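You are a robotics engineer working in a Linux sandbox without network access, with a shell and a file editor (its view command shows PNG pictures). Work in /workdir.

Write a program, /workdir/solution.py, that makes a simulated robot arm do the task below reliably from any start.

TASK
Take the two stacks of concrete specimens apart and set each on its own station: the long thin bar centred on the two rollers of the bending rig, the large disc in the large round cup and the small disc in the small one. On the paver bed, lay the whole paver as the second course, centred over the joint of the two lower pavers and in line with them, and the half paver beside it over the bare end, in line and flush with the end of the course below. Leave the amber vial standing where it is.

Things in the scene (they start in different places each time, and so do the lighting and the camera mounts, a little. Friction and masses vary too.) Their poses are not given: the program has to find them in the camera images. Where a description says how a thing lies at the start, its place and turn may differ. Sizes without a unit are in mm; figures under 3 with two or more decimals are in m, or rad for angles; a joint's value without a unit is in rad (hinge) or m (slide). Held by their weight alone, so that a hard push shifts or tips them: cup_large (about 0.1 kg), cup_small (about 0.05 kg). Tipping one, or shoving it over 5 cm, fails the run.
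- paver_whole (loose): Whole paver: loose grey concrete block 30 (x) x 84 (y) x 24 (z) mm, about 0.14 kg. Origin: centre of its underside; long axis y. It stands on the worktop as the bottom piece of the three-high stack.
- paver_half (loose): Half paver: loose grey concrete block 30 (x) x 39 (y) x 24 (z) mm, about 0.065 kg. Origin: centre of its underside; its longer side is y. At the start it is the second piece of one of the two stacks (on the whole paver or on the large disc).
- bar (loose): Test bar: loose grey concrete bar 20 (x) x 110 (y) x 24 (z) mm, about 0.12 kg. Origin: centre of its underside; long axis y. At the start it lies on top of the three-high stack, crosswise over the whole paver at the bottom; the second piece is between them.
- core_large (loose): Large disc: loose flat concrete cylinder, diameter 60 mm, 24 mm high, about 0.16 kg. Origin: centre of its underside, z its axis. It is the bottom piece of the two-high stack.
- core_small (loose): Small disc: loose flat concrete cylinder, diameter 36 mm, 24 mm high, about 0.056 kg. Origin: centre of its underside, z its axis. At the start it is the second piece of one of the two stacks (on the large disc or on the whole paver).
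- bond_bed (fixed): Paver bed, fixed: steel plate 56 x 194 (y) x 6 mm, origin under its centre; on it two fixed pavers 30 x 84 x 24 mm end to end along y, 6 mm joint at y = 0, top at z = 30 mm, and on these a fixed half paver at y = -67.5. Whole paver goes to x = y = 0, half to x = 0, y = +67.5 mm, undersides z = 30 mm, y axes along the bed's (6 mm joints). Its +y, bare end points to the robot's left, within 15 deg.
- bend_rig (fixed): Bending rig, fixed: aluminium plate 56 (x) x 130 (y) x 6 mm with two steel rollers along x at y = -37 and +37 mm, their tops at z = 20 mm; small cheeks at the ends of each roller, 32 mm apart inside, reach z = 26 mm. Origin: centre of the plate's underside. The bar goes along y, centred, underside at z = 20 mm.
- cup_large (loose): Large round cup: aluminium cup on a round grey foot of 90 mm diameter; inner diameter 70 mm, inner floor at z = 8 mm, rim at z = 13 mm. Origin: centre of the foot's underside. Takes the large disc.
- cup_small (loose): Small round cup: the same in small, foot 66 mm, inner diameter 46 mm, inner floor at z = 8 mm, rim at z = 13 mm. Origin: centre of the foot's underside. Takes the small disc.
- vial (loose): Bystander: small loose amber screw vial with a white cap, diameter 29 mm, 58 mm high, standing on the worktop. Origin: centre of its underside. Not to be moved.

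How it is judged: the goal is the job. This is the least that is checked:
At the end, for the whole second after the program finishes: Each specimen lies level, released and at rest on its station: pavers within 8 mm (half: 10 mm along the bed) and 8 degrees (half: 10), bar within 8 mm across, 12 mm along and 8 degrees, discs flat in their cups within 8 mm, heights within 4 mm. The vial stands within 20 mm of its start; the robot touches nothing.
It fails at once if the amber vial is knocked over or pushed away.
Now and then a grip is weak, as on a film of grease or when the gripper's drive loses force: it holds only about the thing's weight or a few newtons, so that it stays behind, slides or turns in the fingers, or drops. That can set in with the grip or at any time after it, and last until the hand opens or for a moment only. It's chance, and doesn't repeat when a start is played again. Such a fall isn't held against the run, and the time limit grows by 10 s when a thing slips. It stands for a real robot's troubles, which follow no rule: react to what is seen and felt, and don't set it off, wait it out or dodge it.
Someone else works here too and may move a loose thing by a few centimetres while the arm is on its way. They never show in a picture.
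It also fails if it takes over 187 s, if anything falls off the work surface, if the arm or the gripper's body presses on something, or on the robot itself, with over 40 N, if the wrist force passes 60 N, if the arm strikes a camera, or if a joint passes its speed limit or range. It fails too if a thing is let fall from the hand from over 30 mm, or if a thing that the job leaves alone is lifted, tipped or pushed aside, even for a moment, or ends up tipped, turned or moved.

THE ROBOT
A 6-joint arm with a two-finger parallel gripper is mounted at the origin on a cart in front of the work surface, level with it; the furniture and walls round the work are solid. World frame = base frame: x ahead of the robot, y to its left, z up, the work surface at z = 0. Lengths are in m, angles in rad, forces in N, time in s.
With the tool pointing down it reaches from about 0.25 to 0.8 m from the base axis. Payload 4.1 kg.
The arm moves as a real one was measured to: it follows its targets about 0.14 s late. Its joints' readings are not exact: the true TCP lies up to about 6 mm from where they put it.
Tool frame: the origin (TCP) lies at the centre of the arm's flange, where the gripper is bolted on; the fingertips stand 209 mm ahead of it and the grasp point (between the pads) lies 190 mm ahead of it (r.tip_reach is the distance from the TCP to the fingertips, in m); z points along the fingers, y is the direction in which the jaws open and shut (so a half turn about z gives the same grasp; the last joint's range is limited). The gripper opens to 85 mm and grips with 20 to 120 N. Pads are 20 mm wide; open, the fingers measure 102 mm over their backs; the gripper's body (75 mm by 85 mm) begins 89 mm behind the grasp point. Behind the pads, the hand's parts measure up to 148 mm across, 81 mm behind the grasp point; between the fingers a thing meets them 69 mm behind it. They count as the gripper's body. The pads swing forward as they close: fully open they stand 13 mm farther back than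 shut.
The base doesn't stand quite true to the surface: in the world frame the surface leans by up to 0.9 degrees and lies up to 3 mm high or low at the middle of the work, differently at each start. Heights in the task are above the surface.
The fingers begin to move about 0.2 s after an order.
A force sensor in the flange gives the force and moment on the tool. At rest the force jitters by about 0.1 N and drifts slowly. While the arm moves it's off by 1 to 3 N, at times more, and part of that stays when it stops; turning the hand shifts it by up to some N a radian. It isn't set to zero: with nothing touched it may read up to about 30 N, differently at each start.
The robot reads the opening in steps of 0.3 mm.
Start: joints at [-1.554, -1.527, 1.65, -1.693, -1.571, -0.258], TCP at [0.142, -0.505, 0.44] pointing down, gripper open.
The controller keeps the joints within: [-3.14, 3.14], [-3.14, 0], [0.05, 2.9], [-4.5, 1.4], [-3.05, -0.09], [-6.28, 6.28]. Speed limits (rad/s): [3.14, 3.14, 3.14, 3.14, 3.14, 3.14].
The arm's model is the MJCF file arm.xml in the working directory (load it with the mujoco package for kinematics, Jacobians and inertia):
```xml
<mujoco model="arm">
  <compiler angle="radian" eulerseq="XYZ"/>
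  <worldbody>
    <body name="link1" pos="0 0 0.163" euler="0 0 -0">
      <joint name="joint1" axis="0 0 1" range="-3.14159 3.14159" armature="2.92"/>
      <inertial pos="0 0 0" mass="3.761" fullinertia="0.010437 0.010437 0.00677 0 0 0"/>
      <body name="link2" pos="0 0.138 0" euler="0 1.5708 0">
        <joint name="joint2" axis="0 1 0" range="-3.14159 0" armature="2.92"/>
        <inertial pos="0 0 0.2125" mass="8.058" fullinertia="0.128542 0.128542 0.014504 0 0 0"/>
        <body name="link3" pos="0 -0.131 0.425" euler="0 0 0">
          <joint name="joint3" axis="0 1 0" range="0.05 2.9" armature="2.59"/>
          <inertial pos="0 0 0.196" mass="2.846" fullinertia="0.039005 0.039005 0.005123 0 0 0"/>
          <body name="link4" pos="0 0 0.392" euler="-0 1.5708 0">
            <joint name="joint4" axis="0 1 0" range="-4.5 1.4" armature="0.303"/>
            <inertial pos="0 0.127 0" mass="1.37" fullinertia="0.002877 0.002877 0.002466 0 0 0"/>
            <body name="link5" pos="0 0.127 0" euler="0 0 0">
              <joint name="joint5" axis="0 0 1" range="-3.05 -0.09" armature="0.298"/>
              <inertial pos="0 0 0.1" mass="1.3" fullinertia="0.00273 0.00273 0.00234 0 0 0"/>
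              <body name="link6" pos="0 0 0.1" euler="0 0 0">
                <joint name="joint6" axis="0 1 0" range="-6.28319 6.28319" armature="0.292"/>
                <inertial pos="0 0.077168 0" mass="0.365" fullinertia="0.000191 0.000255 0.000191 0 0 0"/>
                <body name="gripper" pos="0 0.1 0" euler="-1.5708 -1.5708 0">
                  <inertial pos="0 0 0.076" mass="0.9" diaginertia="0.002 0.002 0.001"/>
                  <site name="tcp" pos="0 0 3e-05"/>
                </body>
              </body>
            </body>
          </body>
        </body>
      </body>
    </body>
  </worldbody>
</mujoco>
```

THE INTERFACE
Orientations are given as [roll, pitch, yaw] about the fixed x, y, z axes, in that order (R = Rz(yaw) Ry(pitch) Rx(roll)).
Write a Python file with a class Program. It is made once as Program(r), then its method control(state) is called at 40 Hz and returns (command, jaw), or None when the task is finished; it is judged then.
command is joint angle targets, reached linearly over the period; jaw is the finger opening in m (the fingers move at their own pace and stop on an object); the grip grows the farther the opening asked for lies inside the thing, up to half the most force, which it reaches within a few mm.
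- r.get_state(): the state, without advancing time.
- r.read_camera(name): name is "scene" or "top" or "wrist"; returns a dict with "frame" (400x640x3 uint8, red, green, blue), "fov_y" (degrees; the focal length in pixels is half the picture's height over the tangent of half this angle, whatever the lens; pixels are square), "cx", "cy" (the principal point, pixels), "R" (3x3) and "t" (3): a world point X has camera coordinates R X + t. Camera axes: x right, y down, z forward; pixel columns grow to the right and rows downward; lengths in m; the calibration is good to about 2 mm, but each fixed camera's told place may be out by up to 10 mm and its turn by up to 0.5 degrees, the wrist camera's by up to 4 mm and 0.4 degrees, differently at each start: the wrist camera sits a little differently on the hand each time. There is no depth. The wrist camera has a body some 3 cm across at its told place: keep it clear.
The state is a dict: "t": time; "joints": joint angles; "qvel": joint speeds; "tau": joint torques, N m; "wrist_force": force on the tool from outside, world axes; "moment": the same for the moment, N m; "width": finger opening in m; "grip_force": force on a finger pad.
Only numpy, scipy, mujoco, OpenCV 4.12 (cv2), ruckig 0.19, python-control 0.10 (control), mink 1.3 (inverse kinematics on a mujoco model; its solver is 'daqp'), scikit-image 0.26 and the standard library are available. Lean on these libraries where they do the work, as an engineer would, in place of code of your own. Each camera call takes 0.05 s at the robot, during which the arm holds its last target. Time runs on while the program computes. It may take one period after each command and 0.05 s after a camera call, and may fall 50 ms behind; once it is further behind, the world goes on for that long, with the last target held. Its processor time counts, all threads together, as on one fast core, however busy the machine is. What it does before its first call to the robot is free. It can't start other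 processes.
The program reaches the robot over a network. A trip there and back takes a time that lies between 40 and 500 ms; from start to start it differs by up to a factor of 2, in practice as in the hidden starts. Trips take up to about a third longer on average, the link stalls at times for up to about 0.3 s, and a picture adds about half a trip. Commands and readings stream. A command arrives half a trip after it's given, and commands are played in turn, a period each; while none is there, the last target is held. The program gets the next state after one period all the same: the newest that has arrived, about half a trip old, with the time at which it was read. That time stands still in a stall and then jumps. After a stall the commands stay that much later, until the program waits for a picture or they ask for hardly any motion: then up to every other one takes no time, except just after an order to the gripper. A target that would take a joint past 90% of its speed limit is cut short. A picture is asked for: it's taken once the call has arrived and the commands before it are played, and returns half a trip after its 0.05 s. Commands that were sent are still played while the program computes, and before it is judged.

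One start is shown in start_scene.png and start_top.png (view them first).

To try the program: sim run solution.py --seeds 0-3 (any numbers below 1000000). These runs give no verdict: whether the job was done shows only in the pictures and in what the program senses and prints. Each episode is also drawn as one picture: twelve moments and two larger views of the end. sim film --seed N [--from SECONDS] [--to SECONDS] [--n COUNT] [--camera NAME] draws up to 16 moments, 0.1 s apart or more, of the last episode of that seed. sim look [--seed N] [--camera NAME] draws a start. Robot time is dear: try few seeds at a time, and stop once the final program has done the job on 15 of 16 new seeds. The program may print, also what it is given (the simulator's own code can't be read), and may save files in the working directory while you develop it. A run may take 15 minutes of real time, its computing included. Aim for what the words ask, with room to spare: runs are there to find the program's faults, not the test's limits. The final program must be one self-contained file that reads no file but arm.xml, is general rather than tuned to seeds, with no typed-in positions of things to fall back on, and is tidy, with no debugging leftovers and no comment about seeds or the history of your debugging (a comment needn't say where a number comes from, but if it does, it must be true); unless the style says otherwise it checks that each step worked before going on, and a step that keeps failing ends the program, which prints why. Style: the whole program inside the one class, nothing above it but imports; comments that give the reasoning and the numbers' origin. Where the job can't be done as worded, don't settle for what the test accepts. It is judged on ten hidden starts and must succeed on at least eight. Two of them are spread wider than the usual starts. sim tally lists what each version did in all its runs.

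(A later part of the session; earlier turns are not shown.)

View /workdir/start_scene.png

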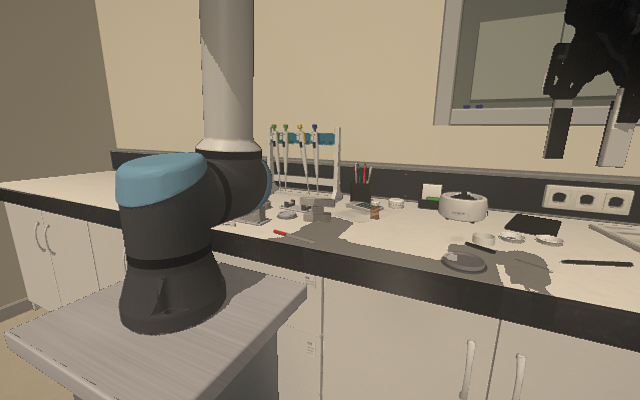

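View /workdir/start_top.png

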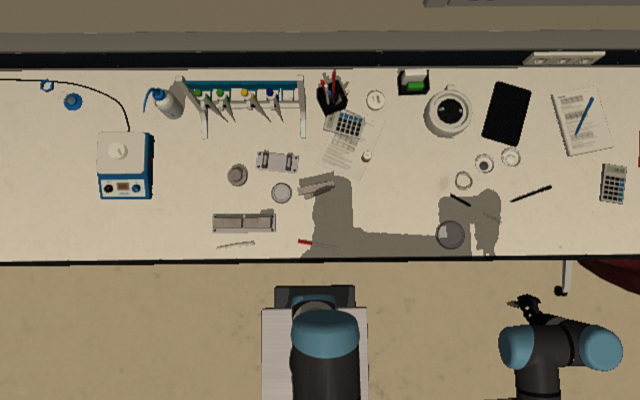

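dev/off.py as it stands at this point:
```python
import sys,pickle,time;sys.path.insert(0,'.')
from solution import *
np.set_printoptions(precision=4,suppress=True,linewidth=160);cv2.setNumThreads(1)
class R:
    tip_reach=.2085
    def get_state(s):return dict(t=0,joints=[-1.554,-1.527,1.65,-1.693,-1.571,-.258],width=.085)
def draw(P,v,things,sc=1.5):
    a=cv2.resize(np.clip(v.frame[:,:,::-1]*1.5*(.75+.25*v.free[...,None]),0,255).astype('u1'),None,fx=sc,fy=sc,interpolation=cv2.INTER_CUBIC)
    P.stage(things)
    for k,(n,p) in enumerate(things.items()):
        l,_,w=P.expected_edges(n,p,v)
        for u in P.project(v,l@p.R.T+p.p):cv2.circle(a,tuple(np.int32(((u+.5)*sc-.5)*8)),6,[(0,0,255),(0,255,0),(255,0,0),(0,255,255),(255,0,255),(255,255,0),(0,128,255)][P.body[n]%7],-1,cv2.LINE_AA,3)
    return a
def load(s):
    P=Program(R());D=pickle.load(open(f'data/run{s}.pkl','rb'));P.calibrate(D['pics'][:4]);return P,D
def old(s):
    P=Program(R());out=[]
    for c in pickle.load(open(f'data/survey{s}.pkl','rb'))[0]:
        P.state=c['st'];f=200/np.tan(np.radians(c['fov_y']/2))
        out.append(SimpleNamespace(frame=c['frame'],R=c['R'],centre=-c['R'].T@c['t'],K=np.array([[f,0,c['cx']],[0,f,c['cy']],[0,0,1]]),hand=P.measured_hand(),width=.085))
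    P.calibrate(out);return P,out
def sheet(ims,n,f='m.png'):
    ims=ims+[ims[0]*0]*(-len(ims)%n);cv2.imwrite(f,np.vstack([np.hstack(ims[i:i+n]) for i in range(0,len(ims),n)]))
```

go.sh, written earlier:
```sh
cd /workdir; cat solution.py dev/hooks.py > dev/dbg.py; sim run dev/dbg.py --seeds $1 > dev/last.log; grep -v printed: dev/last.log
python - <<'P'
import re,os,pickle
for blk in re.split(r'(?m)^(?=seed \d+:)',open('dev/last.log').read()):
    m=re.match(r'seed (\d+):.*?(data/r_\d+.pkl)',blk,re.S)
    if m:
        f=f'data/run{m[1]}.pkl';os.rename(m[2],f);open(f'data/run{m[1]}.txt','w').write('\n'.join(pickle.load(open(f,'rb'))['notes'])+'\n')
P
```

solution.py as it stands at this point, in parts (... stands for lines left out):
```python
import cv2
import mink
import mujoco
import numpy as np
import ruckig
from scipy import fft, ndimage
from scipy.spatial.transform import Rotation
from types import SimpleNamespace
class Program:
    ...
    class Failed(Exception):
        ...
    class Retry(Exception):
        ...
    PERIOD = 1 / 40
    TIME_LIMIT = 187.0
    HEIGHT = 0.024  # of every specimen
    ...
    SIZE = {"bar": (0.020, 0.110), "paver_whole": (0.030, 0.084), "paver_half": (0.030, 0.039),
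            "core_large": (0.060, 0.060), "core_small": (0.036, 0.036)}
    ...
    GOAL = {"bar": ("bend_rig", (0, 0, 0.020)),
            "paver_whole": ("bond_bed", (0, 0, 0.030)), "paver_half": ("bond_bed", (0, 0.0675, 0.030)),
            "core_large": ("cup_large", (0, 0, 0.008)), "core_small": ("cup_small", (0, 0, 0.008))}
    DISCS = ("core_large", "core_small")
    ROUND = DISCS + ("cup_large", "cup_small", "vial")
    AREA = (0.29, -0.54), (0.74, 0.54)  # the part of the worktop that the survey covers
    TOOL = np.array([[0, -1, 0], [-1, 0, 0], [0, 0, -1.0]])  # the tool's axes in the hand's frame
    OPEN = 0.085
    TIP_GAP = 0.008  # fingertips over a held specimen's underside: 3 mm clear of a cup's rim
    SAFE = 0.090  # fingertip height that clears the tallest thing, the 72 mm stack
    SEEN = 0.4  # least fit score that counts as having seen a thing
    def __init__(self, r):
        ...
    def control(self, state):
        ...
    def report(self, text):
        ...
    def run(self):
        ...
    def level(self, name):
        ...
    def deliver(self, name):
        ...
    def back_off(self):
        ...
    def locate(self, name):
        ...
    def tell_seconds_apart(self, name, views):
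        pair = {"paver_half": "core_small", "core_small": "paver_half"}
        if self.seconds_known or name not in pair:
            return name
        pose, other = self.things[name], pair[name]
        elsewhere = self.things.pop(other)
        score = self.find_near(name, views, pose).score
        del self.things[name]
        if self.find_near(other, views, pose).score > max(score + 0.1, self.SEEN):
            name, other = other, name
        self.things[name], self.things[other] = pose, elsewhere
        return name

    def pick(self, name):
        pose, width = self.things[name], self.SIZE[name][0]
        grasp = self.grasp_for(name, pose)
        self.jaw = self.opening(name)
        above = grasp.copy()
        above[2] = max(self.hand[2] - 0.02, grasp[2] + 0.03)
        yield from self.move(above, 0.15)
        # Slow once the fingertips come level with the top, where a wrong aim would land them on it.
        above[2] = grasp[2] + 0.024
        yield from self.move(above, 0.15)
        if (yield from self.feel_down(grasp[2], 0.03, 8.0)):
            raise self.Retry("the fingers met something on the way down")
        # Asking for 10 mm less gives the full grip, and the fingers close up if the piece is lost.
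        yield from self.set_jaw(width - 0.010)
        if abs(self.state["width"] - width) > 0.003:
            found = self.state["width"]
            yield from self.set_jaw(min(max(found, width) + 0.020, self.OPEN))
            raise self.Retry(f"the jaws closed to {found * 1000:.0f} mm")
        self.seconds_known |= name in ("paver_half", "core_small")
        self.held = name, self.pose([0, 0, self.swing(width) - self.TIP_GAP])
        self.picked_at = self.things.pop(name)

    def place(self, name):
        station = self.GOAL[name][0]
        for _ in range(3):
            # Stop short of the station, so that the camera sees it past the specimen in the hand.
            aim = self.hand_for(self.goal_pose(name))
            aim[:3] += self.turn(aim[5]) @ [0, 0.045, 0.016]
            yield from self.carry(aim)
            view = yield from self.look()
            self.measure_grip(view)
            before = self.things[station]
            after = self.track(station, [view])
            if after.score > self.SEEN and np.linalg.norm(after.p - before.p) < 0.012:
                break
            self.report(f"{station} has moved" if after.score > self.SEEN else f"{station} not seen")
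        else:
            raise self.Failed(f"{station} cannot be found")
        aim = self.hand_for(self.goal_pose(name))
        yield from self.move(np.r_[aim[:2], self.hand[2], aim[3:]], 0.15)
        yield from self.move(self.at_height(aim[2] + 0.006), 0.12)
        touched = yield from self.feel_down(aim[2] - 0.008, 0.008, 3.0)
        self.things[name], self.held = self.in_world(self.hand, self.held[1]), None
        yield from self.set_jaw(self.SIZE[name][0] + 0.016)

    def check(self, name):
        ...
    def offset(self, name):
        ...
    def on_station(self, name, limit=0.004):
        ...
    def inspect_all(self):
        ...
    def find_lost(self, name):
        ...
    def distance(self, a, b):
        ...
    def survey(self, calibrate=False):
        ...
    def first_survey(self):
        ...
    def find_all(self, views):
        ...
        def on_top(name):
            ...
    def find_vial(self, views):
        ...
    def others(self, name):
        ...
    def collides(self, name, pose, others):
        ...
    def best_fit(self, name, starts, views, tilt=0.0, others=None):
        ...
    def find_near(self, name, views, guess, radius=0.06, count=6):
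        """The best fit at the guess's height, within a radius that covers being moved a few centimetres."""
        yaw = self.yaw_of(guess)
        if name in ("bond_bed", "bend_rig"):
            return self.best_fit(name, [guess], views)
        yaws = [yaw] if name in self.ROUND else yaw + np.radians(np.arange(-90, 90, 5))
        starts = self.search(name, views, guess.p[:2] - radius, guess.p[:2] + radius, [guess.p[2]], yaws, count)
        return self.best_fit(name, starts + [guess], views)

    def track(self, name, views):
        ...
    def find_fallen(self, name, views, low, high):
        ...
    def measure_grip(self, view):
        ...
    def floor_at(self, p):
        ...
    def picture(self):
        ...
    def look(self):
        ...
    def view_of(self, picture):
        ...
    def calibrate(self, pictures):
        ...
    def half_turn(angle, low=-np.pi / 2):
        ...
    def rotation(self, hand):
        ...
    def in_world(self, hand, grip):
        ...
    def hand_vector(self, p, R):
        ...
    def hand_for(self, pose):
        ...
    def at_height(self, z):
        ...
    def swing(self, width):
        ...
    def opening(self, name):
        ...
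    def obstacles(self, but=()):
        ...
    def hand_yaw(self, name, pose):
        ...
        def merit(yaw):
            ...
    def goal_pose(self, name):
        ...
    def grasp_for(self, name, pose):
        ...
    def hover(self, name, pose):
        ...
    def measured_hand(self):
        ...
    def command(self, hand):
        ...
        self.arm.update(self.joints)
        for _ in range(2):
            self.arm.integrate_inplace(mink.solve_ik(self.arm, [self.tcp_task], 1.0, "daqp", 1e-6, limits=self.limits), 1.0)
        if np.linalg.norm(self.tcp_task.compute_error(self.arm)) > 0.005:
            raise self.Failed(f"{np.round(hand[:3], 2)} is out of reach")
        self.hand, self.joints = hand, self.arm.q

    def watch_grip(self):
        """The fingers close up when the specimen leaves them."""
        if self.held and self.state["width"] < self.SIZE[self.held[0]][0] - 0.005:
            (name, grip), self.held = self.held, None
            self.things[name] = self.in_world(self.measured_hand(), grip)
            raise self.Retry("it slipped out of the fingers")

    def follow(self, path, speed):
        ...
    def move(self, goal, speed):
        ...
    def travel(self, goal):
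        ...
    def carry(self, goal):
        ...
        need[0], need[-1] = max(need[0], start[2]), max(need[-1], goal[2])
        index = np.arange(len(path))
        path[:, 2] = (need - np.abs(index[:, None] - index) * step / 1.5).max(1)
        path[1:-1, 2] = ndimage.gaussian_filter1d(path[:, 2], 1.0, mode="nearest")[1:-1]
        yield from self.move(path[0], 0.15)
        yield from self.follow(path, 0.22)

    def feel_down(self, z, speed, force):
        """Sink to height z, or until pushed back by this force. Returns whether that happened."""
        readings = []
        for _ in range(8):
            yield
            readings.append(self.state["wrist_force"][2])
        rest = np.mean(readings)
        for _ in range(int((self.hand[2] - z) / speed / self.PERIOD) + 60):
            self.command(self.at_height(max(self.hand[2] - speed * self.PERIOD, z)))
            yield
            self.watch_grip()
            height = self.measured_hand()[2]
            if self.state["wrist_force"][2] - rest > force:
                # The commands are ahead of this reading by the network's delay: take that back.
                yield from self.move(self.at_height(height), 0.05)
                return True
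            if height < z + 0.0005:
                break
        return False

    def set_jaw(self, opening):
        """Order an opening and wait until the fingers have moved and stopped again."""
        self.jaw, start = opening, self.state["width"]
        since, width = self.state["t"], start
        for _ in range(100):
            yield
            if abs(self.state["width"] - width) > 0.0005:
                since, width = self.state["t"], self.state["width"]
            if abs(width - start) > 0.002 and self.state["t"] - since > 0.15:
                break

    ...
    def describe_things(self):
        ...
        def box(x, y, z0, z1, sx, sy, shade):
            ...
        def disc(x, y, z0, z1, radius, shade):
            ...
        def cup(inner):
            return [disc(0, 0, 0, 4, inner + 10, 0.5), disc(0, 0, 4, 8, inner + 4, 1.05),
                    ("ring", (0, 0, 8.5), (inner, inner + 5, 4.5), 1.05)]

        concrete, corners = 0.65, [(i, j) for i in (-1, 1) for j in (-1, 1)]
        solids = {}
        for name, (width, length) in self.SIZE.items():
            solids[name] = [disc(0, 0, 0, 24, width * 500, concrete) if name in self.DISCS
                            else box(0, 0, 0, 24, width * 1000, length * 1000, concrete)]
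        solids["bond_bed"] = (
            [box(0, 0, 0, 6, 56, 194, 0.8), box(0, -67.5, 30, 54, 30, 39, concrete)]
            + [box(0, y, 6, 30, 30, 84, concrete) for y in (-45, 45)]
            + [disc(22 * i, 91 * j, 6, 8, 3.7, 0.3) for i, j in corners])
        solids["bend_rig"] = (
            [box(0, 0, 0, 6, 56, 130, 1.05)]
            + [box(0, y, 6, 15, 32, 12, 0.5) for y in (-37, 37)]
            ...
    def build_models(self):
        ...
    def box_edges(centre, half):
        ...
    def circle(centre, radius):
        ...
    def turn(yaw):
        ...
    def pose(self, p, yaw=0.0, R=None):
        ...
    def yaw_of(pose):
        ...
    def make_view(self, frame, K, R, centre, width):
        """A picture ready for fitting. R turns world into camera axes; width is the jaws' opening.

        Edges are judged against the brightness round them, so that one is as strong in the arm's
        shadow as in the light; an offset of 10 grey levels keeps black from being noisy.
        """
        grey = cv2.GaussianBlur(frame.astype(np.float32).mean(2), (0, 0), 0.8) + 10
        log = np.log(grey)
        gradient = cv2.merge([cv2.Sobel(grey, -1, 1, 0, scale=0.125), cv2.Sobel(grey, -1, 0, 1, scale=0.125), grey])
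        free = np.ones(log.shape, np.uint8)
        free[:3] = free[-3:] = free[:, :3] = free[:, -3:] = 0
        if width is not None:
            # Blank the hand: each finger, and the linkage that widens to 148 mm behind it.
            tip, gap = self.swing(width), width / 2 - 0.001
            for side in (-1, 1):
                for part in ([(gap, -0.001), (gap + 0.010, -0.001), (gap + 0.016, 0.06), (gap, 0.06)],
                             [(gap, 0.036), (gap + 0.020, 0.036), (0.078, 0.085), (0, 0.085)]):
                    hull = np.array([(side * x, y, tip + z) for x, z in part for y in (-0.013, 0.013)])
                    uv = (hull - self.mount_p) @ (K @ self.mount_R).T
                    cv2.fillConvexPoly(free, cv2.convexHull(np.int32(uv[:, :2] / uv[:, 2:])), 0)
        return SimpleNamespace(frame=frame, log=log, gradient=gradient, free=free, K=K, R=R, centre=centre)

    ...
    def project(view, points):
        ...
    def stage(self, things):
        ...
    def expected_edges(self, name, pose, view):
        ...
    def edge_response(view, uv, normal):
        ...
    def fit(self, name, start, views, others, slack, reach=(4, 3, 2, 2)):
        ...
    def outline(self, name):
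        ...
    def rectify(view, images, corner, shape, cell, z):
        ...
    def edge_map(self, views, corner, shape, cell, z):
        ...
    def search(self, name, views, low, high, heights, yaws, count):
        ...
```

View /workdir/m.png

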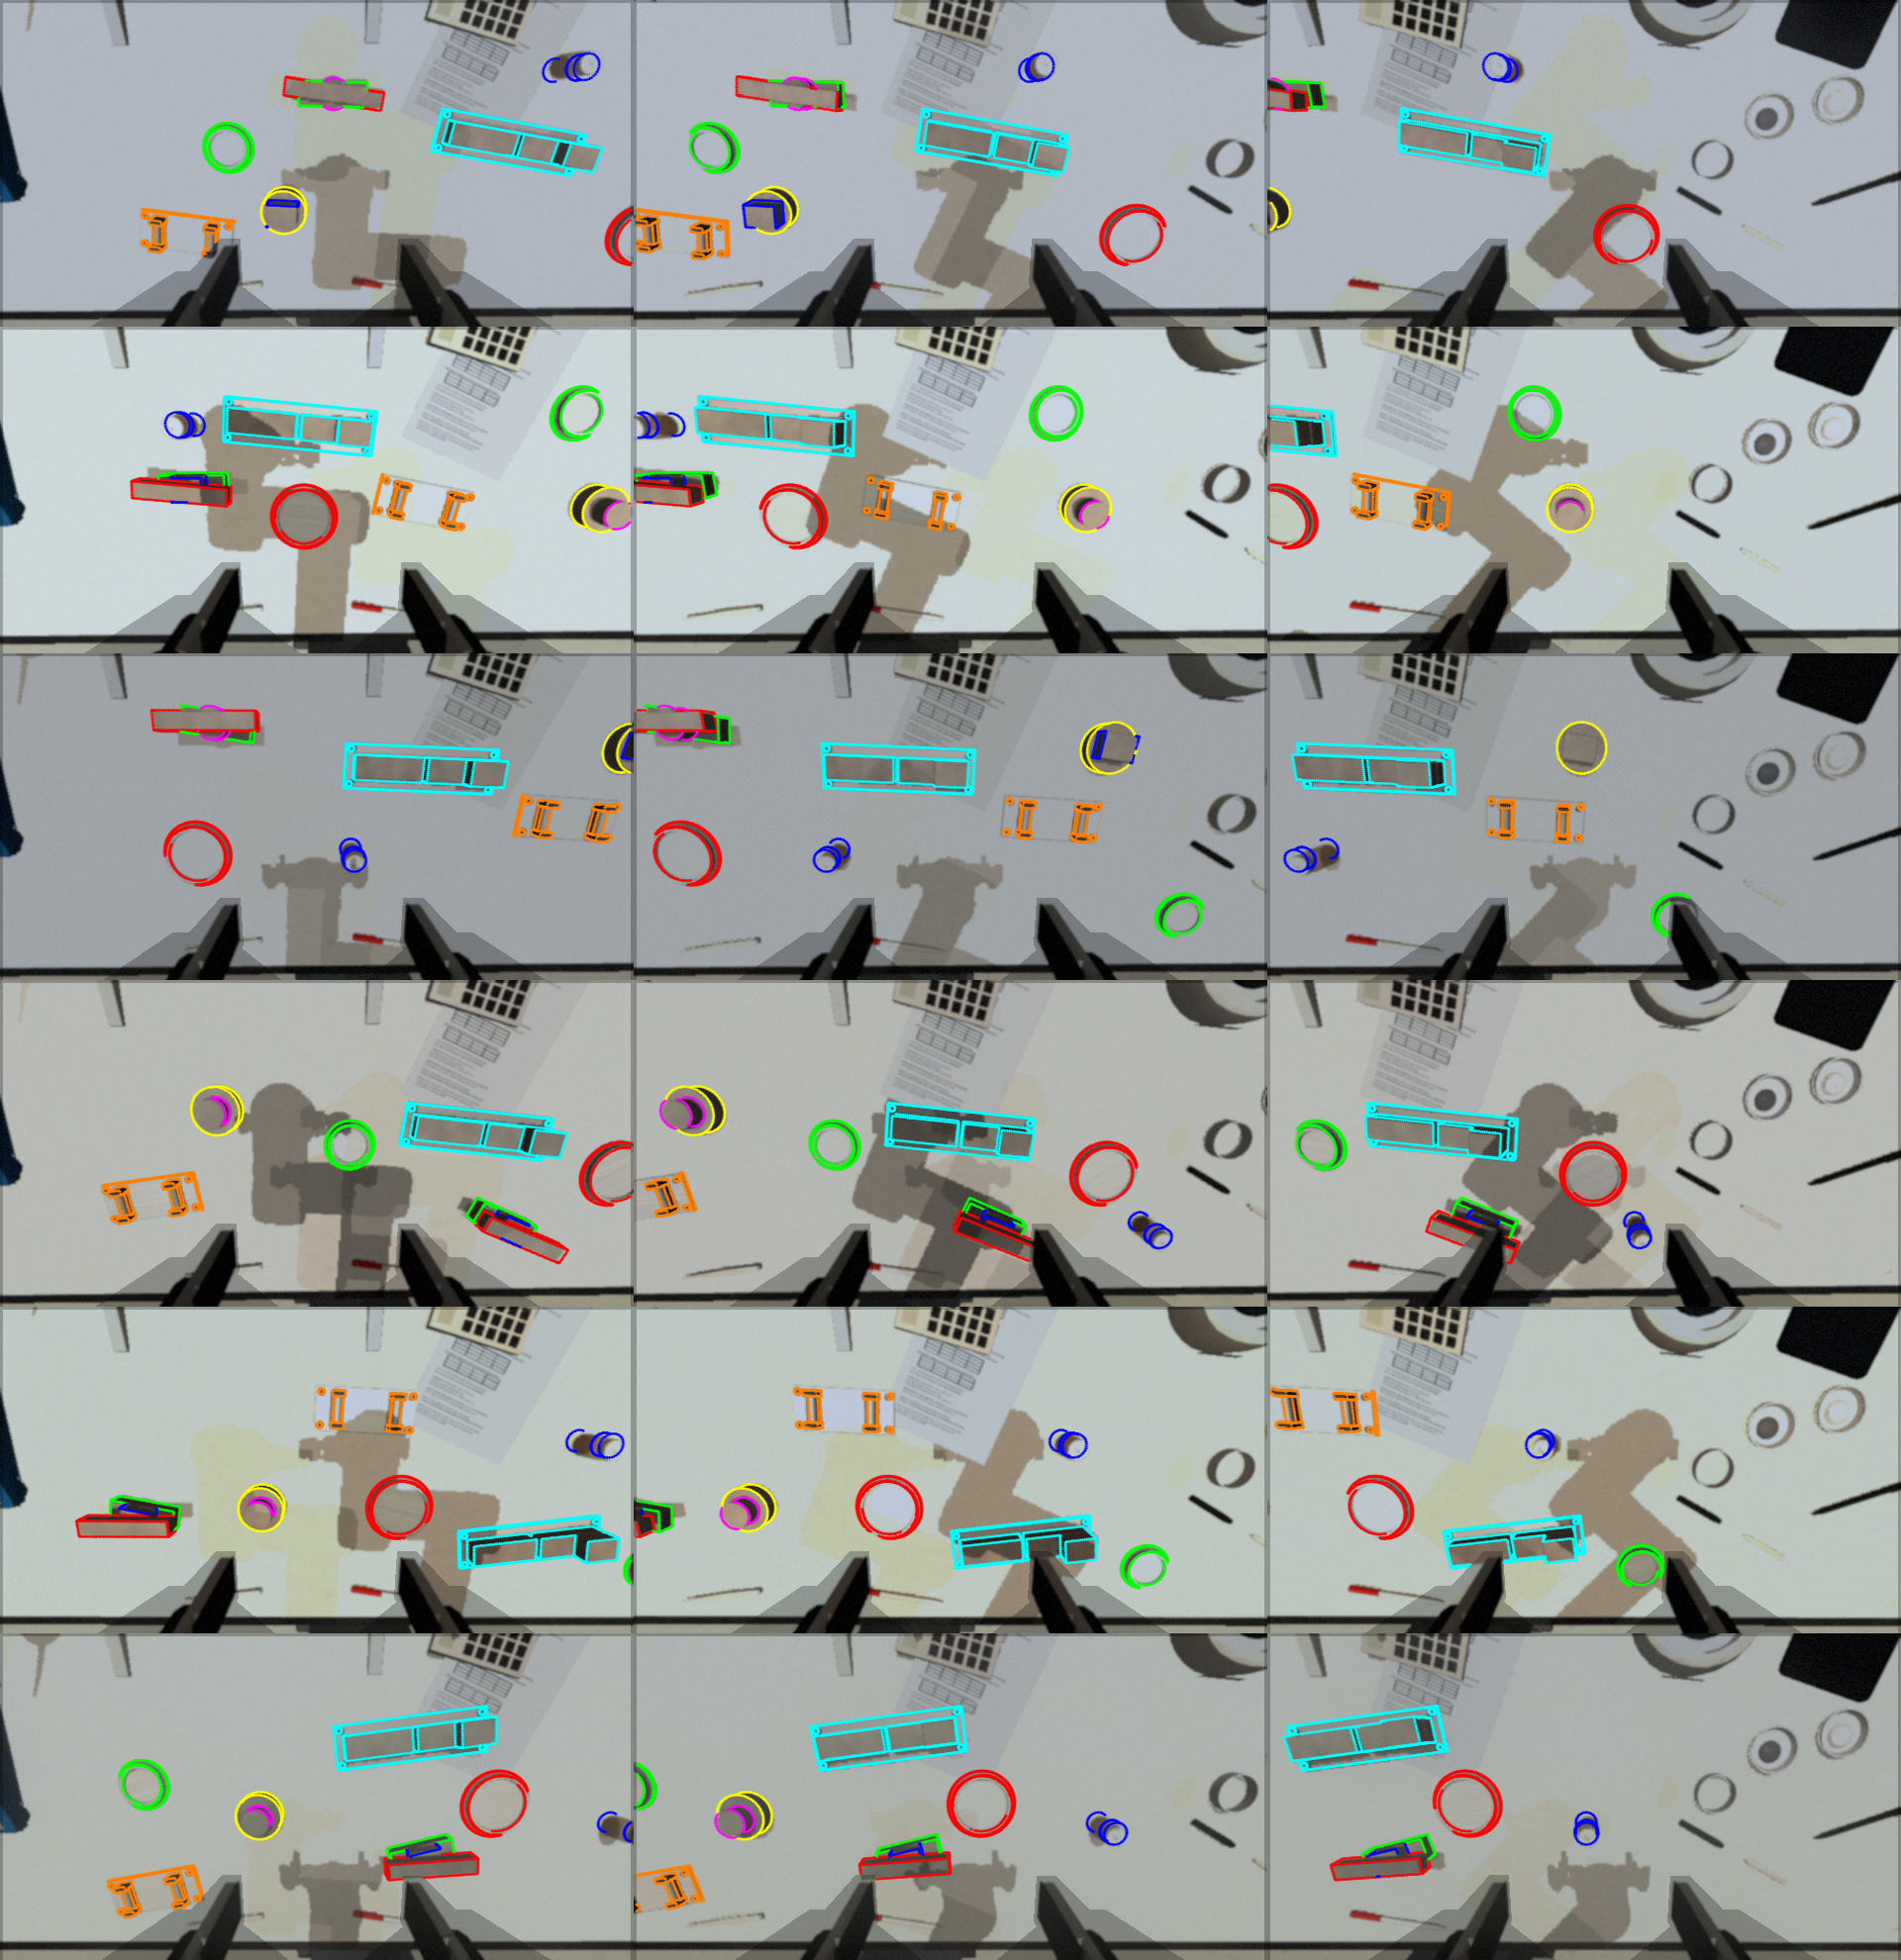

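```bash
cd /workdir; time bash dev/go.sh 0; cat data/run0.txt
```

```text
seed 0: ran (71.51 s, 3.29 s of it while the program computed)
  peaks (forces smoothed over 0.04 s; joint_speed as a share of its limit): {'wrist_N': 11.71, 'joint_speed': 0.24}
      17.9 s  bar: the jaws closed to 16 mm
      21.5 s  bar lies [-123.3 -460.3   27.7] mm and -8.3 deg from its place
      28.2 s  bar: the jaws closed to 16 mm
      32.0 s  bar lies [-123.2 -460.3   27.6] mm and -8.2 deg from its place
      38.8 s  bar: the jaws closed to 16 mm
      42.4 s  bar lies [-123.2 -460.4   27.8] mm and -8.2 deg from its place
      49.2 s  bar: the jaws closed to 16 mm
      52.8 s  bar lies [-122.9 -460.4   27.7] mm and -8.0 deg from its place
      59.6 s  bar: the jaws closed to 16 mm
      63.2 s  bar lies [-122.7 -460.5   27.6] mm and -8.0 deg from its place
      69.4 s  bar: the jaws closed to 16 mm
      70.0 s  giving up: six attempts at bar went wrong
    data/r_68208399.pkl
seed 0 drawn, picture: /workdir/pics/film_23_0.png
1 run
survey 1.9s floor [0.0053 0.0014 0.0038] mount [ 0.5 -2.8 -2.2] bond_bed [588.  80.   8.] 0.71 cup_large [498. 147.   7.] 0.80 cup_small [ 528. -336.    4.] 0.80 bend_rig [491. 348.   6.] 0.61 core_large [ 570. -164.    3.] 0.77 bar [ 416. -120.   52.] 0.66 paver_whole [ 417. -120.    5.] 0.72 paver_half [ 570. -163.   28.] 0.75 core_small [ 417. -120.   29.] 0.00 vial [602. 242.   6.] 0.00
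  12.6   track bar [4] sc 0.73 d [ 1.1 -2.5 -1.6] yaw -2.3
  14.1   track bar [4, 5] sc 0.73 d [0.3 0.2 0.8] yaw -2.3
  16.2   feel False from 24.0 end 0.0 above limit
  17.9 s  bar: the jaws closed to 16 mm
  21.5 s  bar lies [-123.3 -460.3   27.7] mm and -8.3 deg from its place
  23.0   track bar [8] sc 0.74 d [-0.7 -0.2 -2.4] yaw -2.1
  24.5   track bar [8, 9] sc 0.74 d [ 0.   0.3 -0. ] yaw -2.2
  26.6   feel False from 24.0 end 0.0 above limit
  28.2 s  bar: the jaws closed to 16 mm
  32.0 s  bar lies [-123.2 -460.3   27.6] mm and -8.2 deg from its place
  33.6   track bar [12] sc 0.74 d [-0.7 -0.2 -2.5] yaw -2.2
  35.1   track bar [12, 13] sc 0.74 d [0.1 0.2 0. ] yaw -2.3
  37.2   feel False from 24.0 end 0.0 above limit
  38.8 s  bar: the jaws closed to 16 mm
  42.4 s  bar lies [-123.2 -460.4   27.8] mm and -8.2 deg from its place
  43.9   track bar [16] sc 0.74 d [-0.7 -0.1 -2.5] yaw -2.0
  45.5   track bar [16, 17] sc 0.74 d [0.1 0.1 0.1] yaw -2.1
  47.6   feel False from 24.0 end 0.0 above limit
  49.2 s  bar: the jaws closed to 16 mm
  52.8 s  bar lies [-122.9 -460.4   27.7] mm and -8.0 deg from its place
  54.4   track bar [20] sc 0.74 d [-0.8 -0.2 -2.5] yaw -1.9
  55.9   track bar [20, 21] sc 0.75 d [0.1 0.3 0. ] yaw -2.0
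  58.0   feel False from 24.0 end 0.0 above limit
  59.6 s  bar: the jaws closed to 16 mm
  63.2 s  bar lies [-122.7 -460.5   27.6] mm and -8.0 deg from its place
  64.8   track bar [24] sc 0.75 d [-1.  -0.2 -2.5] yaw -1.9
  66.3   track bar [24, 25] sc 0.75 d [0.1 0.2 0.1] yaw -1.9
  68.3   feel False from 24.0 end 0.0 above limit
  69.4 s  bar: the jaws closed to 16 mm
  70.0 s  giving up: six attempts at bar went wrong

real	0m41.681s
user	0m0.267s
sys	0m0.046s
```

```bash
cd /workdir; cat > dev/v.py <<'E'
from off import *
s=int(sys.argv[1]);P,D=load(s);ims=[]
for i in eval(sys.argv[2]):
    p=D['pics'][i];nx=D['pics'][i+1].things if i+1<len(D['pics']) else D['things'];T=dict(p.things)
    T.update({k:v for k,v in nx.items() if k in T and not(len(sys.argv)>3)})
    if p.held:T[p.held[0]]=P.in_world(p.hand,p.held[1])
    a=draw(P,P.view_of(p),T,1.5)[:540,160:800];a=np.ascontiguousarray(a);cv2.putText(a,'%d t=%.1f'%(i,p.t),(5,20),0,.7,(255,0,0),2);ims.append(a)
sheet(ims,3)
E
cat > dev/tr.py <<'E'
from off import *
P,D=load(int(sys.argv[1]));a,b=map(float,sys.argv[2:4]);k=int(sys.argv[4]) if len(sys.argv)>4 else 2
for st,h,j,q in [x for x in D['trace'] if a<=x[0]['t']<=b][::k]:
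    P.state=st;print('%.2f cmd z %.1f z %.1f F %s w %.1f jaw %.0f grip %.1f'%(st['t'],h[2]*1e3,P.measured_hand()[2]*1e3,st['wrist_force'].round(1),st['width']*1e3,j*1e3,st['grip_force']))
E
python dev/tr.py 0 16 18 3; python dev/v.py 0 'range(4,10)'
```

View /workdir/m.png

```text
16.00 cmd z 58.5 z 63.0 F [ 4.4  4.2 -6.8] w 46.0 jaw 46 grip 0.0
16.07 cmd z 58.5 z 61.1 F [ 4.8  3.7 -7.3] w 46.0 jaw 46 grip 0.0
16.15 cmd z 58.5 z 59.4 F [ 4.4  3.9 -7.6] w 46.0 jaw 46 grip 0.0
16.20 cmd z 58.5 z 59.0 F [ 4.6  3.6 -7.5] w 46.0 jaw 10 grip 0.0
16.29 cmd z 58.5 z 58.6 F [ 4.3  3.8 -7. ] w 46.0 jaw 10 grip 0.0
16.37 cmd z 58.5 z 58.6 F [ 4.2  3.7 -6.8] w 46.0 jaw 10 grip 0.0
16.40 cmd z 58.5 z 58.6 F [ 4.   3.7 -7. ] w 46.0 jaw 10 grip 0.0
16.52 cmd z 58.5 z 58.5 F [ 4.2  3.9 -6.8] w 46.0 jaw 10 grip 0.0
16.59 cmd z 58.5 z 58.5 F [ 4.3  3.7 -7. ] w 46.0 jaw 10 grip 0.0
16.68 cmd z 58.5 z 58.5 F [ 4.4  3.8 -6.9] w 45.4 jaw 10 grip 0.0
16.74 cmd z 58.5 z 58.5 F [ 4.3  3.7 -7. ] w 36.5 jaw 10 grip 0.0
16.81 cmd z 58.5 z 58.5 F [ 4.1  4.1 -7.1] w 26.3 jaw 10 grip 0.0
16.89 cmd z 58.5 z 58.9 F [ 4.8  3.1 -1.4] w 16.0 jaw 10 grip 60.1
16.96 cmd z 58.5 z 58.9 F [3.1 4.2 0.6] w 16.0 jaw 10 grip 60.4
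17.03 cmd z 58.5 z 58.9 F [3.2 4.1 0.6] w 16.0 jaw 10 grip 60.5
17.11 cmd z 58.5 z 58.9 F [3.2 4.2 0.7] w 16.0 jaw 40 grip 60.5
17.19 cmd z 58.5 z 58.9 F [3.2 4.1 0.7] w 16.0 jaw 40 grip 60.5
17.27 cmd z 58.5 z 58.9 F [3.2 4.3 0.4] w 16.0 jaw 40 grip 60.4
17.34 cmd z 58.5 z 58.9 F [3.3 4.2 0.5] w 16.0 jaw 40 grip 60.4
17.41 cmd z 58.5 z 58.9 F [3.4 4.2 0.4] w 16.0 jaw 40 grip 60.4
17.49 cmd z 58.5 z 58.9 F [3.2 4.  0.5] w 16.0 jaw 40 grip 60.4
17.56 cmd z 58.5 z 58.6 F [ 4.3  3.3 -7.8] w 22.2 jaw 40 grip 0.0
17.64 cmd z 58.5 z 58.6 F [ 4.5  3.3 -7.7] w 34.4 jaw 40 grip 0.0
17.73 cmd z 58.5 z 58.5 F [ 4.2  3.5 -7.9] w 39.9 jaw 40 grip 0.0
17.79 cmd z 58.5 z 58.5 F [ 4.2  3.4 -7.8] w 39.9 jaw 40 grip 0.0
17.87 cmd z 58.6 z 58.5 F [ 4.3  3.3 -7.6] w 39.9 jaw 40 grip 0.0
17.94 cmd z 59.9 z 58.5 F [ 4.3  3.3 -7.7] w 39.9 jaw 40 grip 0.0
```

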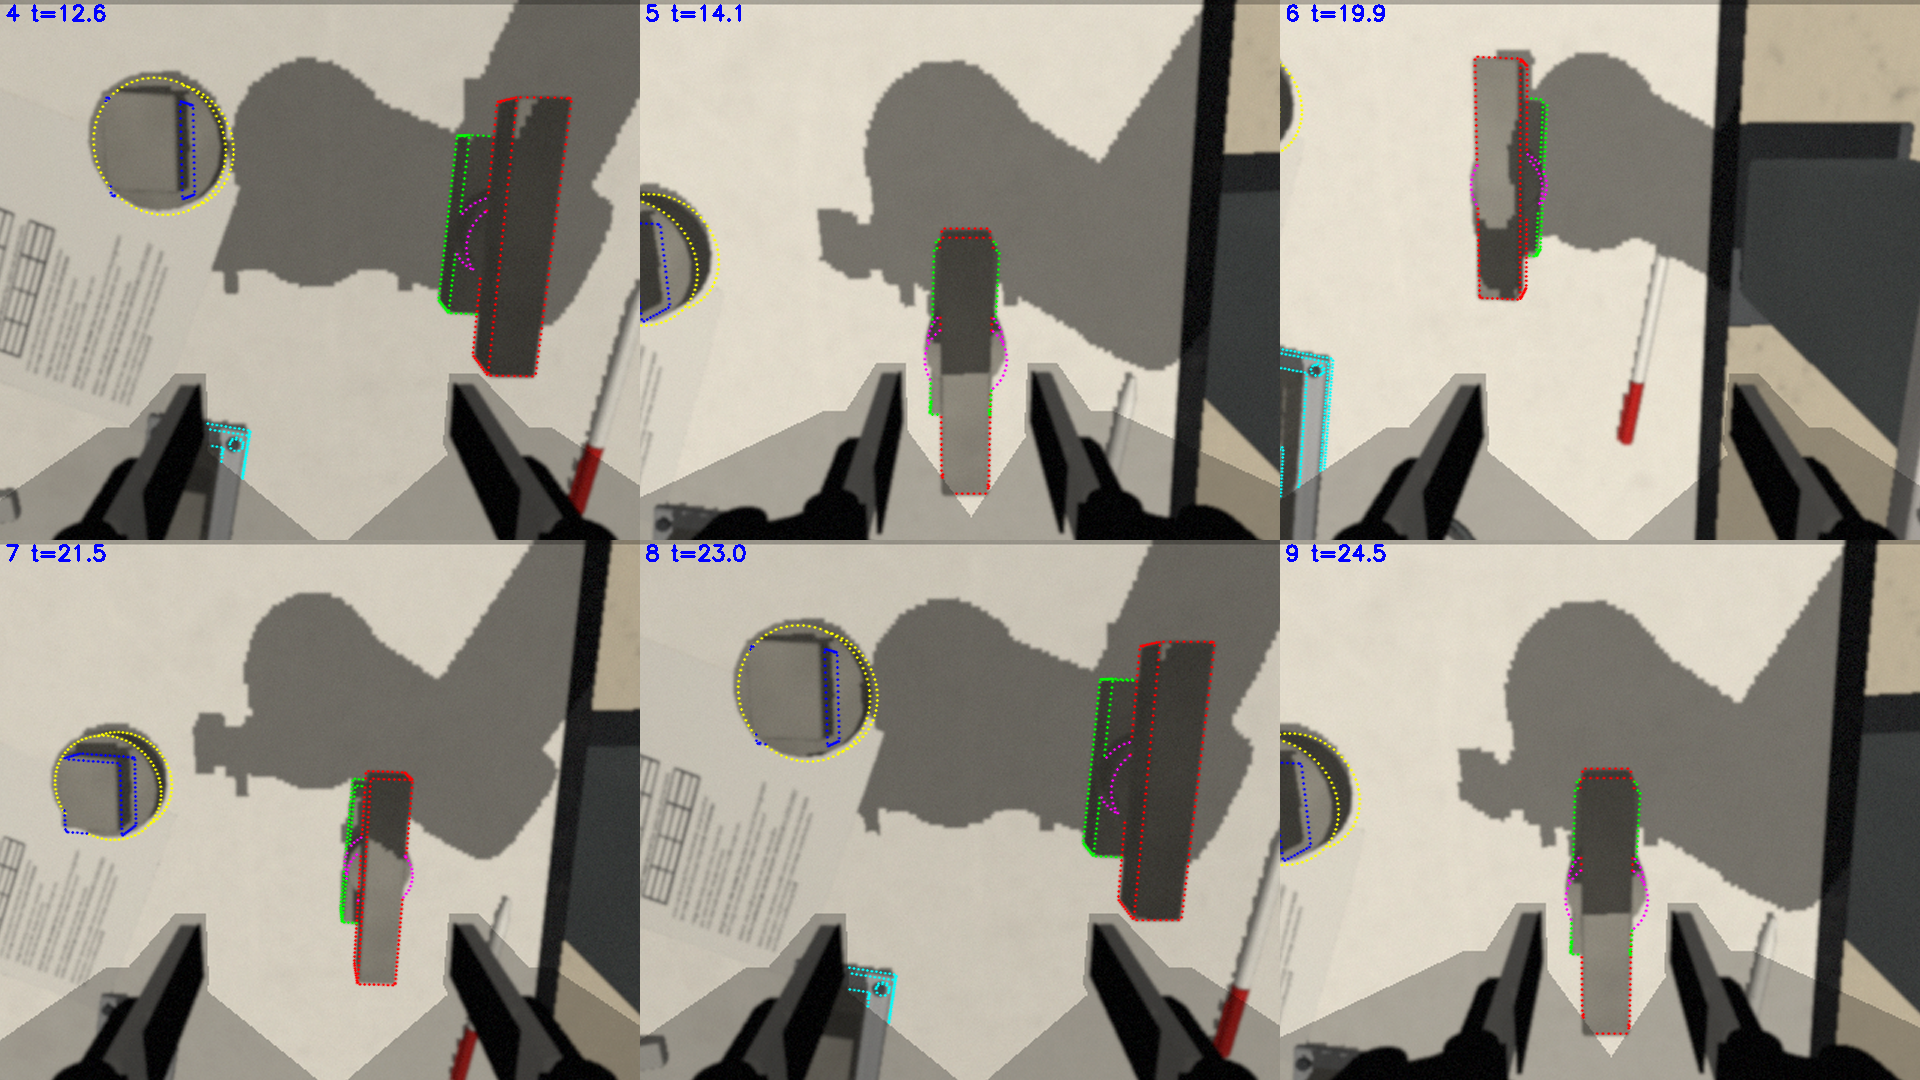

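```bash
cd /workdir; cat > dev/ed.py <<'E'
def edit(pairs,f='solution.py'):
    s=open(f).read()
    for p in pairs:
        if len(p)==2:
            assert s.count(p[0])==1,(s.count(p[0]),p[0]);s=s.replace(*p)
        else:
            a=s.index(p[0]);b=s.index(p[1],a);s=s[:a]+p[2]+s[b:]
    open(f,'w').write(s)
E
cat > dev/e1.py <<'EOF'
from ed import edit
edit([
("        above = grasp.copy()\n","        self.seconds_known |=",'''        # Fingers that were aimed wrongly would land on the top, so they feel their way past it.
        top = pose.p[2] + self.HEIGHT - self.swing(self.jaw)
        yield from self.move(np.r_[grasp[:2], top + 0.003, grasp[3:]], 0.15)
        if (yield from self.feel_down(top - 0.003, 6.0)):
            raise self.Retry("the fingers met something on the way down")
        yield from self.move(grasp, 0.1)
        # Asking for 10 mm less than the width gives the full grip.
        yield from self.set_jaw(width - 0.010)
        found = self.gripped_width()
        if abs(found - width) > 0.003:
            yield from self.set_jaw(min(max(found, width) + 0.020, self.OPEN))
            raise self.Retry(f"the jaws closed to {found * 1000:.0f} mm")
'''),
("        self.picked_at = self.things.pop(name)\n","        del self.things[name]\n"),
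("        yield from self.move(np.r_[aim[:2], self.hand[2]","        self.things[name], self.held = self.in_world",'''        # With a light grip, a specimen that lands early slides in the fingers and cannot jam the arm.
        self.jaw = self.SIZE[name][0] - 0.002
        yield from self.move(np.r_[aim[:2], self.hand[2], aim[3:]], 0.15)
        yield from self.move(self.at_height(aim[2] + 0.003), 0.12)
        yield from self.feel_down(aim[2] - 0.008, 3.0)
'''),
("    def watch_grip(self):","            (name, grip), self.held",'''    def gripped_width(self):
        """Width of what is between the fingers; the pads were measured to give 4 mm under 60 N."""
        return self.state["width"] + self.state["grip_force"] * 0.004 / 60

    def watch_grip(self):
        """When the specimen leaves the fingers, they close up and press on nothing."""
        if self.held and self.state["grip_force"] < 0.5 and self.state["width"] < self.jaw + 0.001:
'''),
("    def feel_down(","    def set_jaw",'''    def feel_down(self, z, force):
        """Sink to height z, or until pushed back by this force. Returns whether that happened.

        The arm was measured to push with about 20 N for each millimetre, and its readings come late.
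        So the target never leads the last reading by more than 1.5 mm, however slow the network is.
        """
        rest = []
        for _ in range(200):
            yield
            self.watch_grip()
            height, push = self.measured_hand()[2], self.state["wrist_force"][2]
            if height > self.hand[2] + 0.006 and not rest:
                continue  # the readings still show the quick move before
            rest = rest if len(rest) == 4 else rest + [push]
            if push - np.mean(rest) > force:
                yield from self.move(self.at_height(height), 0.05)
                return True
            if height < z + 0.001:
                break
            self.command(self.at_height(max(min(self.hand[2], height - 0.0015), self.hand[2] - 0.0003, z)))
        return False

'''),
("(0.078, 0.085), (0, 0.085)]","(0.078, 0.085), (gap, 0.085)]"),
("free[:3] = free[-3:] =","free[:3] = free[360:] ="),
])
EOF
python dev/e1.py; bash dev/go.sh 0; cat data/run0.txt
```

```text
seed 0: ran (24.56 s, 2.23 s of it while the program computed)
  peaks (forces smoothed over 0.04 s; joint_speed as a share of its limit): {'wrist_N': 11.87, 'joint_speed': 0.24}
      21.5 s  bend_rig not seen
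      22.3 s  bend_rig not seen
      23.0 s  bend_rig not seen
      23.0 s  giving up: bend_rig cannot be found
    data/r_68208399.pkl
seed 0 drawn, picture: /workdir/pics/film_24_0.png
1 run
survey 1.8s floor [0.0053 0.0014 0.0038] mount [ 0.5 -2.8 -2.2] bond_bed [588.  80.   8.] 0.71 cup_large [498. 147.   7.] 0.80 cup_small [ 528. -336.    4.] 0.80 bend_rig [491. 348.   6.] 0.61 core_large [ 570. -164.    3.] 0.77 bar [ 416. -120.   52.] 0.66 paver_whole [ 417. -120.    5.] 0.72 paver_half [ 570. -163.   28.] 0.75 core_small [ 417. -120.   29.] 0.00 vial [602. 242.   6.] 0.00
  12.3   track bar [4] sc 0.74 d [ 1.2 -2.5 -1.5] yaw -2.3
  13.8   track bar [4, 5] sc 0.75 d [0.3 0.2 0.6] yaw -2.4
  16.3   feel False from 6.0 end 0.0 above limit
  21.5   track bend_rig [6] sc 0.08 d [-0.7 -0.1 -1.3] yaw 5.6
  21.5 s  bend_rig not seen
  22.3   track bend_rig [7] sc 0.10 d [-0.4 -0.4 -0.5] yaw 5.9
  22.3 s  bend_rig not seen
  23.0   track bend_rig [8] sc 0.10 d [-0.8 -0.3 -0.9] yaw 5.6
  23.0 s  bend_rig not seen
  23.0 s  giving up: bend_rig cannot be found
```

```bash
cd /workdir; python dev/v.py 0 'range(5,8)'
```

View /workdir/m.png

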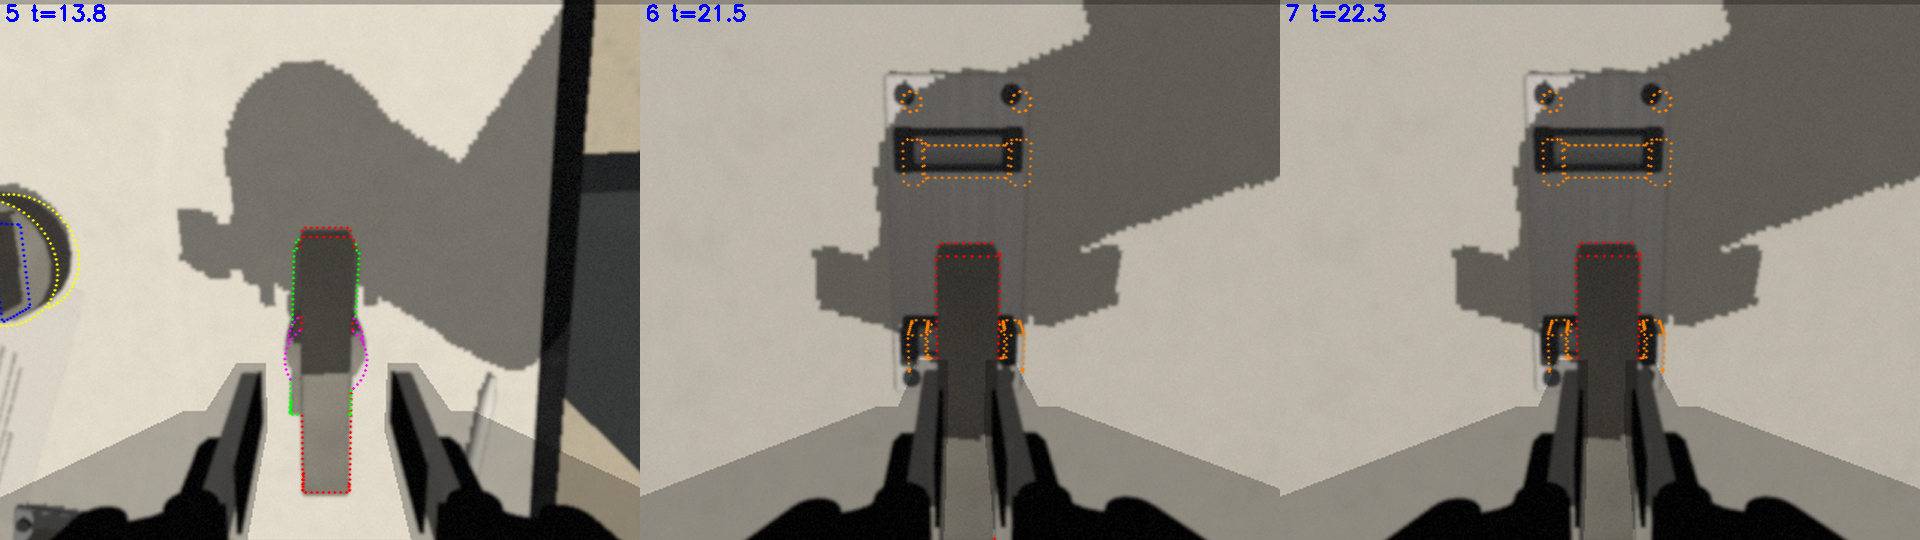

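```bash
cd /workdir; cat > dev/e2.py <<'EOF'
from ed import edit
edit([
("        if name in (\"bond_bed\", \"bend_rig\"):\n","        starts = self.search(name, views, guess",'''        yaws = [yaw] if name in self.ROUND else yaw + np.radians(np.arange(-90, 90, 5))
        if name in ("bond_bed", "bend_rig"):  # fixed: only the earlier measurement's error to allow for
            yaws, radius = [yaw], 0.014
'''),
("[box(0, y, 6, 15, 32, 12, 0.5) for y in (-37, 37)]","[box(0, y, 6, 12, 32, 16, 0.3) for y in (-37, 37)]\n            + [box(0, y, 12, 16, 32, 10, 0.65) for y in (-37, 37)]"),
])
EOF
python dev/e2.py; bash dev/go.sh 0; cat data/run0.txt
```

```text
seed 0: ran (110.84 s, 3.36 s of it while the program computed)
  peaks (forces smoothed over 0.04 s; joint_speed as a share of its limit): {'wrist_N': 16.79, 'joint_speed': 0.39}
      26.9 s  bar lies [ 0.6 -0.1  0.9] mm and 0.2 deg from its place
      43.7 s  paver_half lies [ 0.1 -0.3 -2.8] mm and -0.3 deg from its place
      58.1 s  core_small lies [ 0.9  0.1 -0.2] mm and 0.0 deg from its place
      66.3 s  paver_whole: it slipped out of the fingers
      69.9 s  paver_whole lies [-125.  -231.2  -33.9] mm and 7.7 deg from its place
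      85.5 s  paver_whole lies [ 0.2  0.4 -0.6] mm and 0.1 deg from its place
     101.2 s  core_large lies [ 0.  -0.2 -1.8] mm and 0.0 deg from its place
     108.7 s  finished: all five specimens seen on their stations
    data/r_68208399.pkl
seed 0 drawn, picture: /workdir/pics/film_25_0.png
1 run
survey 2.2s floor [ 0.0061 -0.0007  0.008 ] mount [ 0.5 -2.8 -2.2] bond_bed [588.  80.   8.] 0.71 cup_large [498. 147.   7.] 0.80 cup_small [ 528. -336.    4.] 0.80 bend_rig [493. 346.  10.] 0.68 core_large [ 570. -164.    3.] 0.77 bar [ 416. -120.   52.] 0.66 paver_whole [ 418. -120.    5.] 0.71 paver_half [ 570. -163.   28.] 0.75 core_small [ 418. -120.   29.] 0.00 vial [602. 240.   8.] 0.00
  12.6   track bar [4] sc 0.75 d [ 1.1 -2.5 -1.7] yaw -2.3
  14.1   track bar [4, 5] sc 0.76 d [0.4 0.1 0.7] yaw -2.4
  16.6   feel False from 6.0 end 0.0 above limit
  21.8   track bend_rig [6] sc 0.69 d [ 2.7 -1.3 -0.5] yaw 6.2
  24.7   feel True from 11.0 end 6.7 above limit
  26.9   track bend_rig [7] sc 0.63 d [-0.3  0.4 -1.8] yaw 6.2
  26.9   track bar [7] sc 0.77 d [0.3 0.3 0.5] yaw 6.4
  26.9 s  bar lies [ 0.6 -0.1  0.9] mm and 0.2 deg from its place
  29.2   track paver_half [8] sc 0.61 d [ 2.1 -2.4 -0.4] yaw -4.9
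  30.8   track paver_half [8, 9] sc 0.60 d [ 0.2  0.1 -1.1] yaw -5.1
  33.4   feel False from 6.0 end 0.0 above limit
  38.2   track bond_bed [10] sc 0.73 d [ 1.4 -2.1  0.2] yaw -11.8
  41.5   feel True from 11.0 end 6.1 above limit
  43.7   track bond_bed [11] sc 0.73 d [-0.1 -0.3  1.2] yaw -11.9
  43.7   track paver_half [11] sc 0.63 d [ 0.2 -0.7  0.3] yaw -12.2
  43.7 s  paver_half lies [ 0.1 -0.3 -2.8] mm and -0.3 deg from its place
  45.5   track core_small [12] sc 0.53 d [ 0.6 -4.5 -0.9] yaw -6.7
  47.0   track core_small [12, 13] sc 0.66 d [-0.9  0.7 -1.7] yaw -6.7
  49.6   feel False from 6.0 end 0.0 above limit
  53.3   track cup_small [14] sc 0.87 d [ 0.8 -2.6 -2.4] yaw -0.0
  55.8   feel True from 11.0 end 8.8 above limit
  58.1   track cup_small [15] sc 0.81 d [-0.2  0.6 -0.1] yaw -0.0
  58.1   track core_small [15] sc 0.63 d [ 0.7  0.7 -1.1] yaw 0.0
  58.1 s  core_small lies [ 0.9  0.1 -0.2] mm and 0.0 deg from its place
  60.0   track paver_whole [16] sc 0.81 d [ 0.2 -0.4 -1.4] yaw -4.4
  61.5   track paver_whole [16, 17] sc 0.84 d [0.2 0.1 0.9] yaw -4.5
  64.3   feel False from 6.0 end 0.0 above limit
  66.3 s  paver_whole: it slipped out of the fingers
  69.9 s  paver_whole lies [-125.  -231.2  -33.9] mm and 7.7 deg from its place
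  71.5   track paver_whole [20] sc 0.82 d [-0.9 -0.2 -2.1] yaw -4.1
  73.0   track paver_whole [20, 21] sc 0.84 d [0.2 0.1 0.8] yaw -4.3
  75.8   feel False from 6.0 end 0.0 above limit
  80.3   track bond_bed [22] sc 0.63 d [-0.2  0.3 -1.2] yaw -11.8
  83.3   feel True from 11.0 end 7.0 above limit
  85.5   track bond_bed [23] sc 0.74 d [ 0.  -0.5 -0.1] yaw -11.9
  85.5   track paver_whole [23] sc 0.62 d [ 0.3 -0.2  0.4] yaw -11.8
  85.5 s  paver_whole lies [ 0.2  0.4 -0.6] mm and 0.1 deg from its place
  87.2   track core_large [24] sc 0.78 d [ 1.1  0.2 -2. ] yaw 0.0
  88.7   track core_large [24, 25] sc 0.77 d [-0.8 -0.2  1.6] yaw 0.0
  91.5   feel False from 6.0 end 0.0 above limit
  96.2   track cup_large [26] sc 0.83 d [ 2.4 -1.9 -0.9] yaw 0.0
  98.9   feel True from 11.0 end 8.0 above limit
 101.2   track cup_large [27] sc 0.82 d [0.2 0.  0. ] yaw 0.0
 101.2   track core_large [27] sc 0.59 d [ 0.2 -0.2 -1.8] yaw 0.0
 101.2 s  core_large lies [ 0.  -0.2 -1.8] mm and 0.0 deg from its place
 108.7   track bend_rig [28, 29, 30, 31] sc 0.62 d [-2.5  0.8  1.9] yaw 6.1
 108.7   track bar [28, 29, 30, 31] sc 0.74 d [-2.   1.4  0.4] yaw 6.8
 108.7 s  bar lies [ 1.1  0.4 -0.6] mm and 0.8 deg from its place
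 108.7   track bond_bed [28, 29, 30, 31] sc 0.71 d [-1.3  1.4  3.2] yaw -11.9
 108.7   track paver_whole [28, 29, 30, 31] sc 0.78 d [-1.8  2.9 -0.8] yaw -12.2
 108.7 s  paver_whole lies [-0.7  1.7 -4.6] mm and -0.4 deg from its place
 108.7   track bond_bed [28, 29, 30, 31] sc 0.65 d [0.1 0.1 1.3] yaw -11.8
 108.7   track paver_half [28, 29, 30, 31] sc 0.71 d [-1.8  2.3  0.4] yaw -12.4
 108.7 s  paver_half lies [-0.5  0.6 -5.7] mm and -0.5 deg from its place
 108.7   track cup_large [28, 29, 30, 31] sc 0.83 d [-1.9  1.7  1.6] yaw 0.0
 108.7   track core_large [28, 29, 30, 31] sc 0.75 d [-2.2  1.1  2.5] yaw -0.0
 108.7 s  core_large lies [-0.2 -0.8 -0.8] mm and 0.0 deg from its place
 108.7   track cup_small [28, 29, 30, 31] sc 0.80 d [-0.7  1.8  1.7] yaw -0.0
 108.7   track core_small [28, 29, 30, 31] sc 0.63 d [-0.8  1.   0.2] yaw -0.0
 108.7 s  core_small lies [ 0.8 -0.7 -1.7] mm and 0.0 deg from its place
 108.7 s  finished: all five specimens seen on their stations
```

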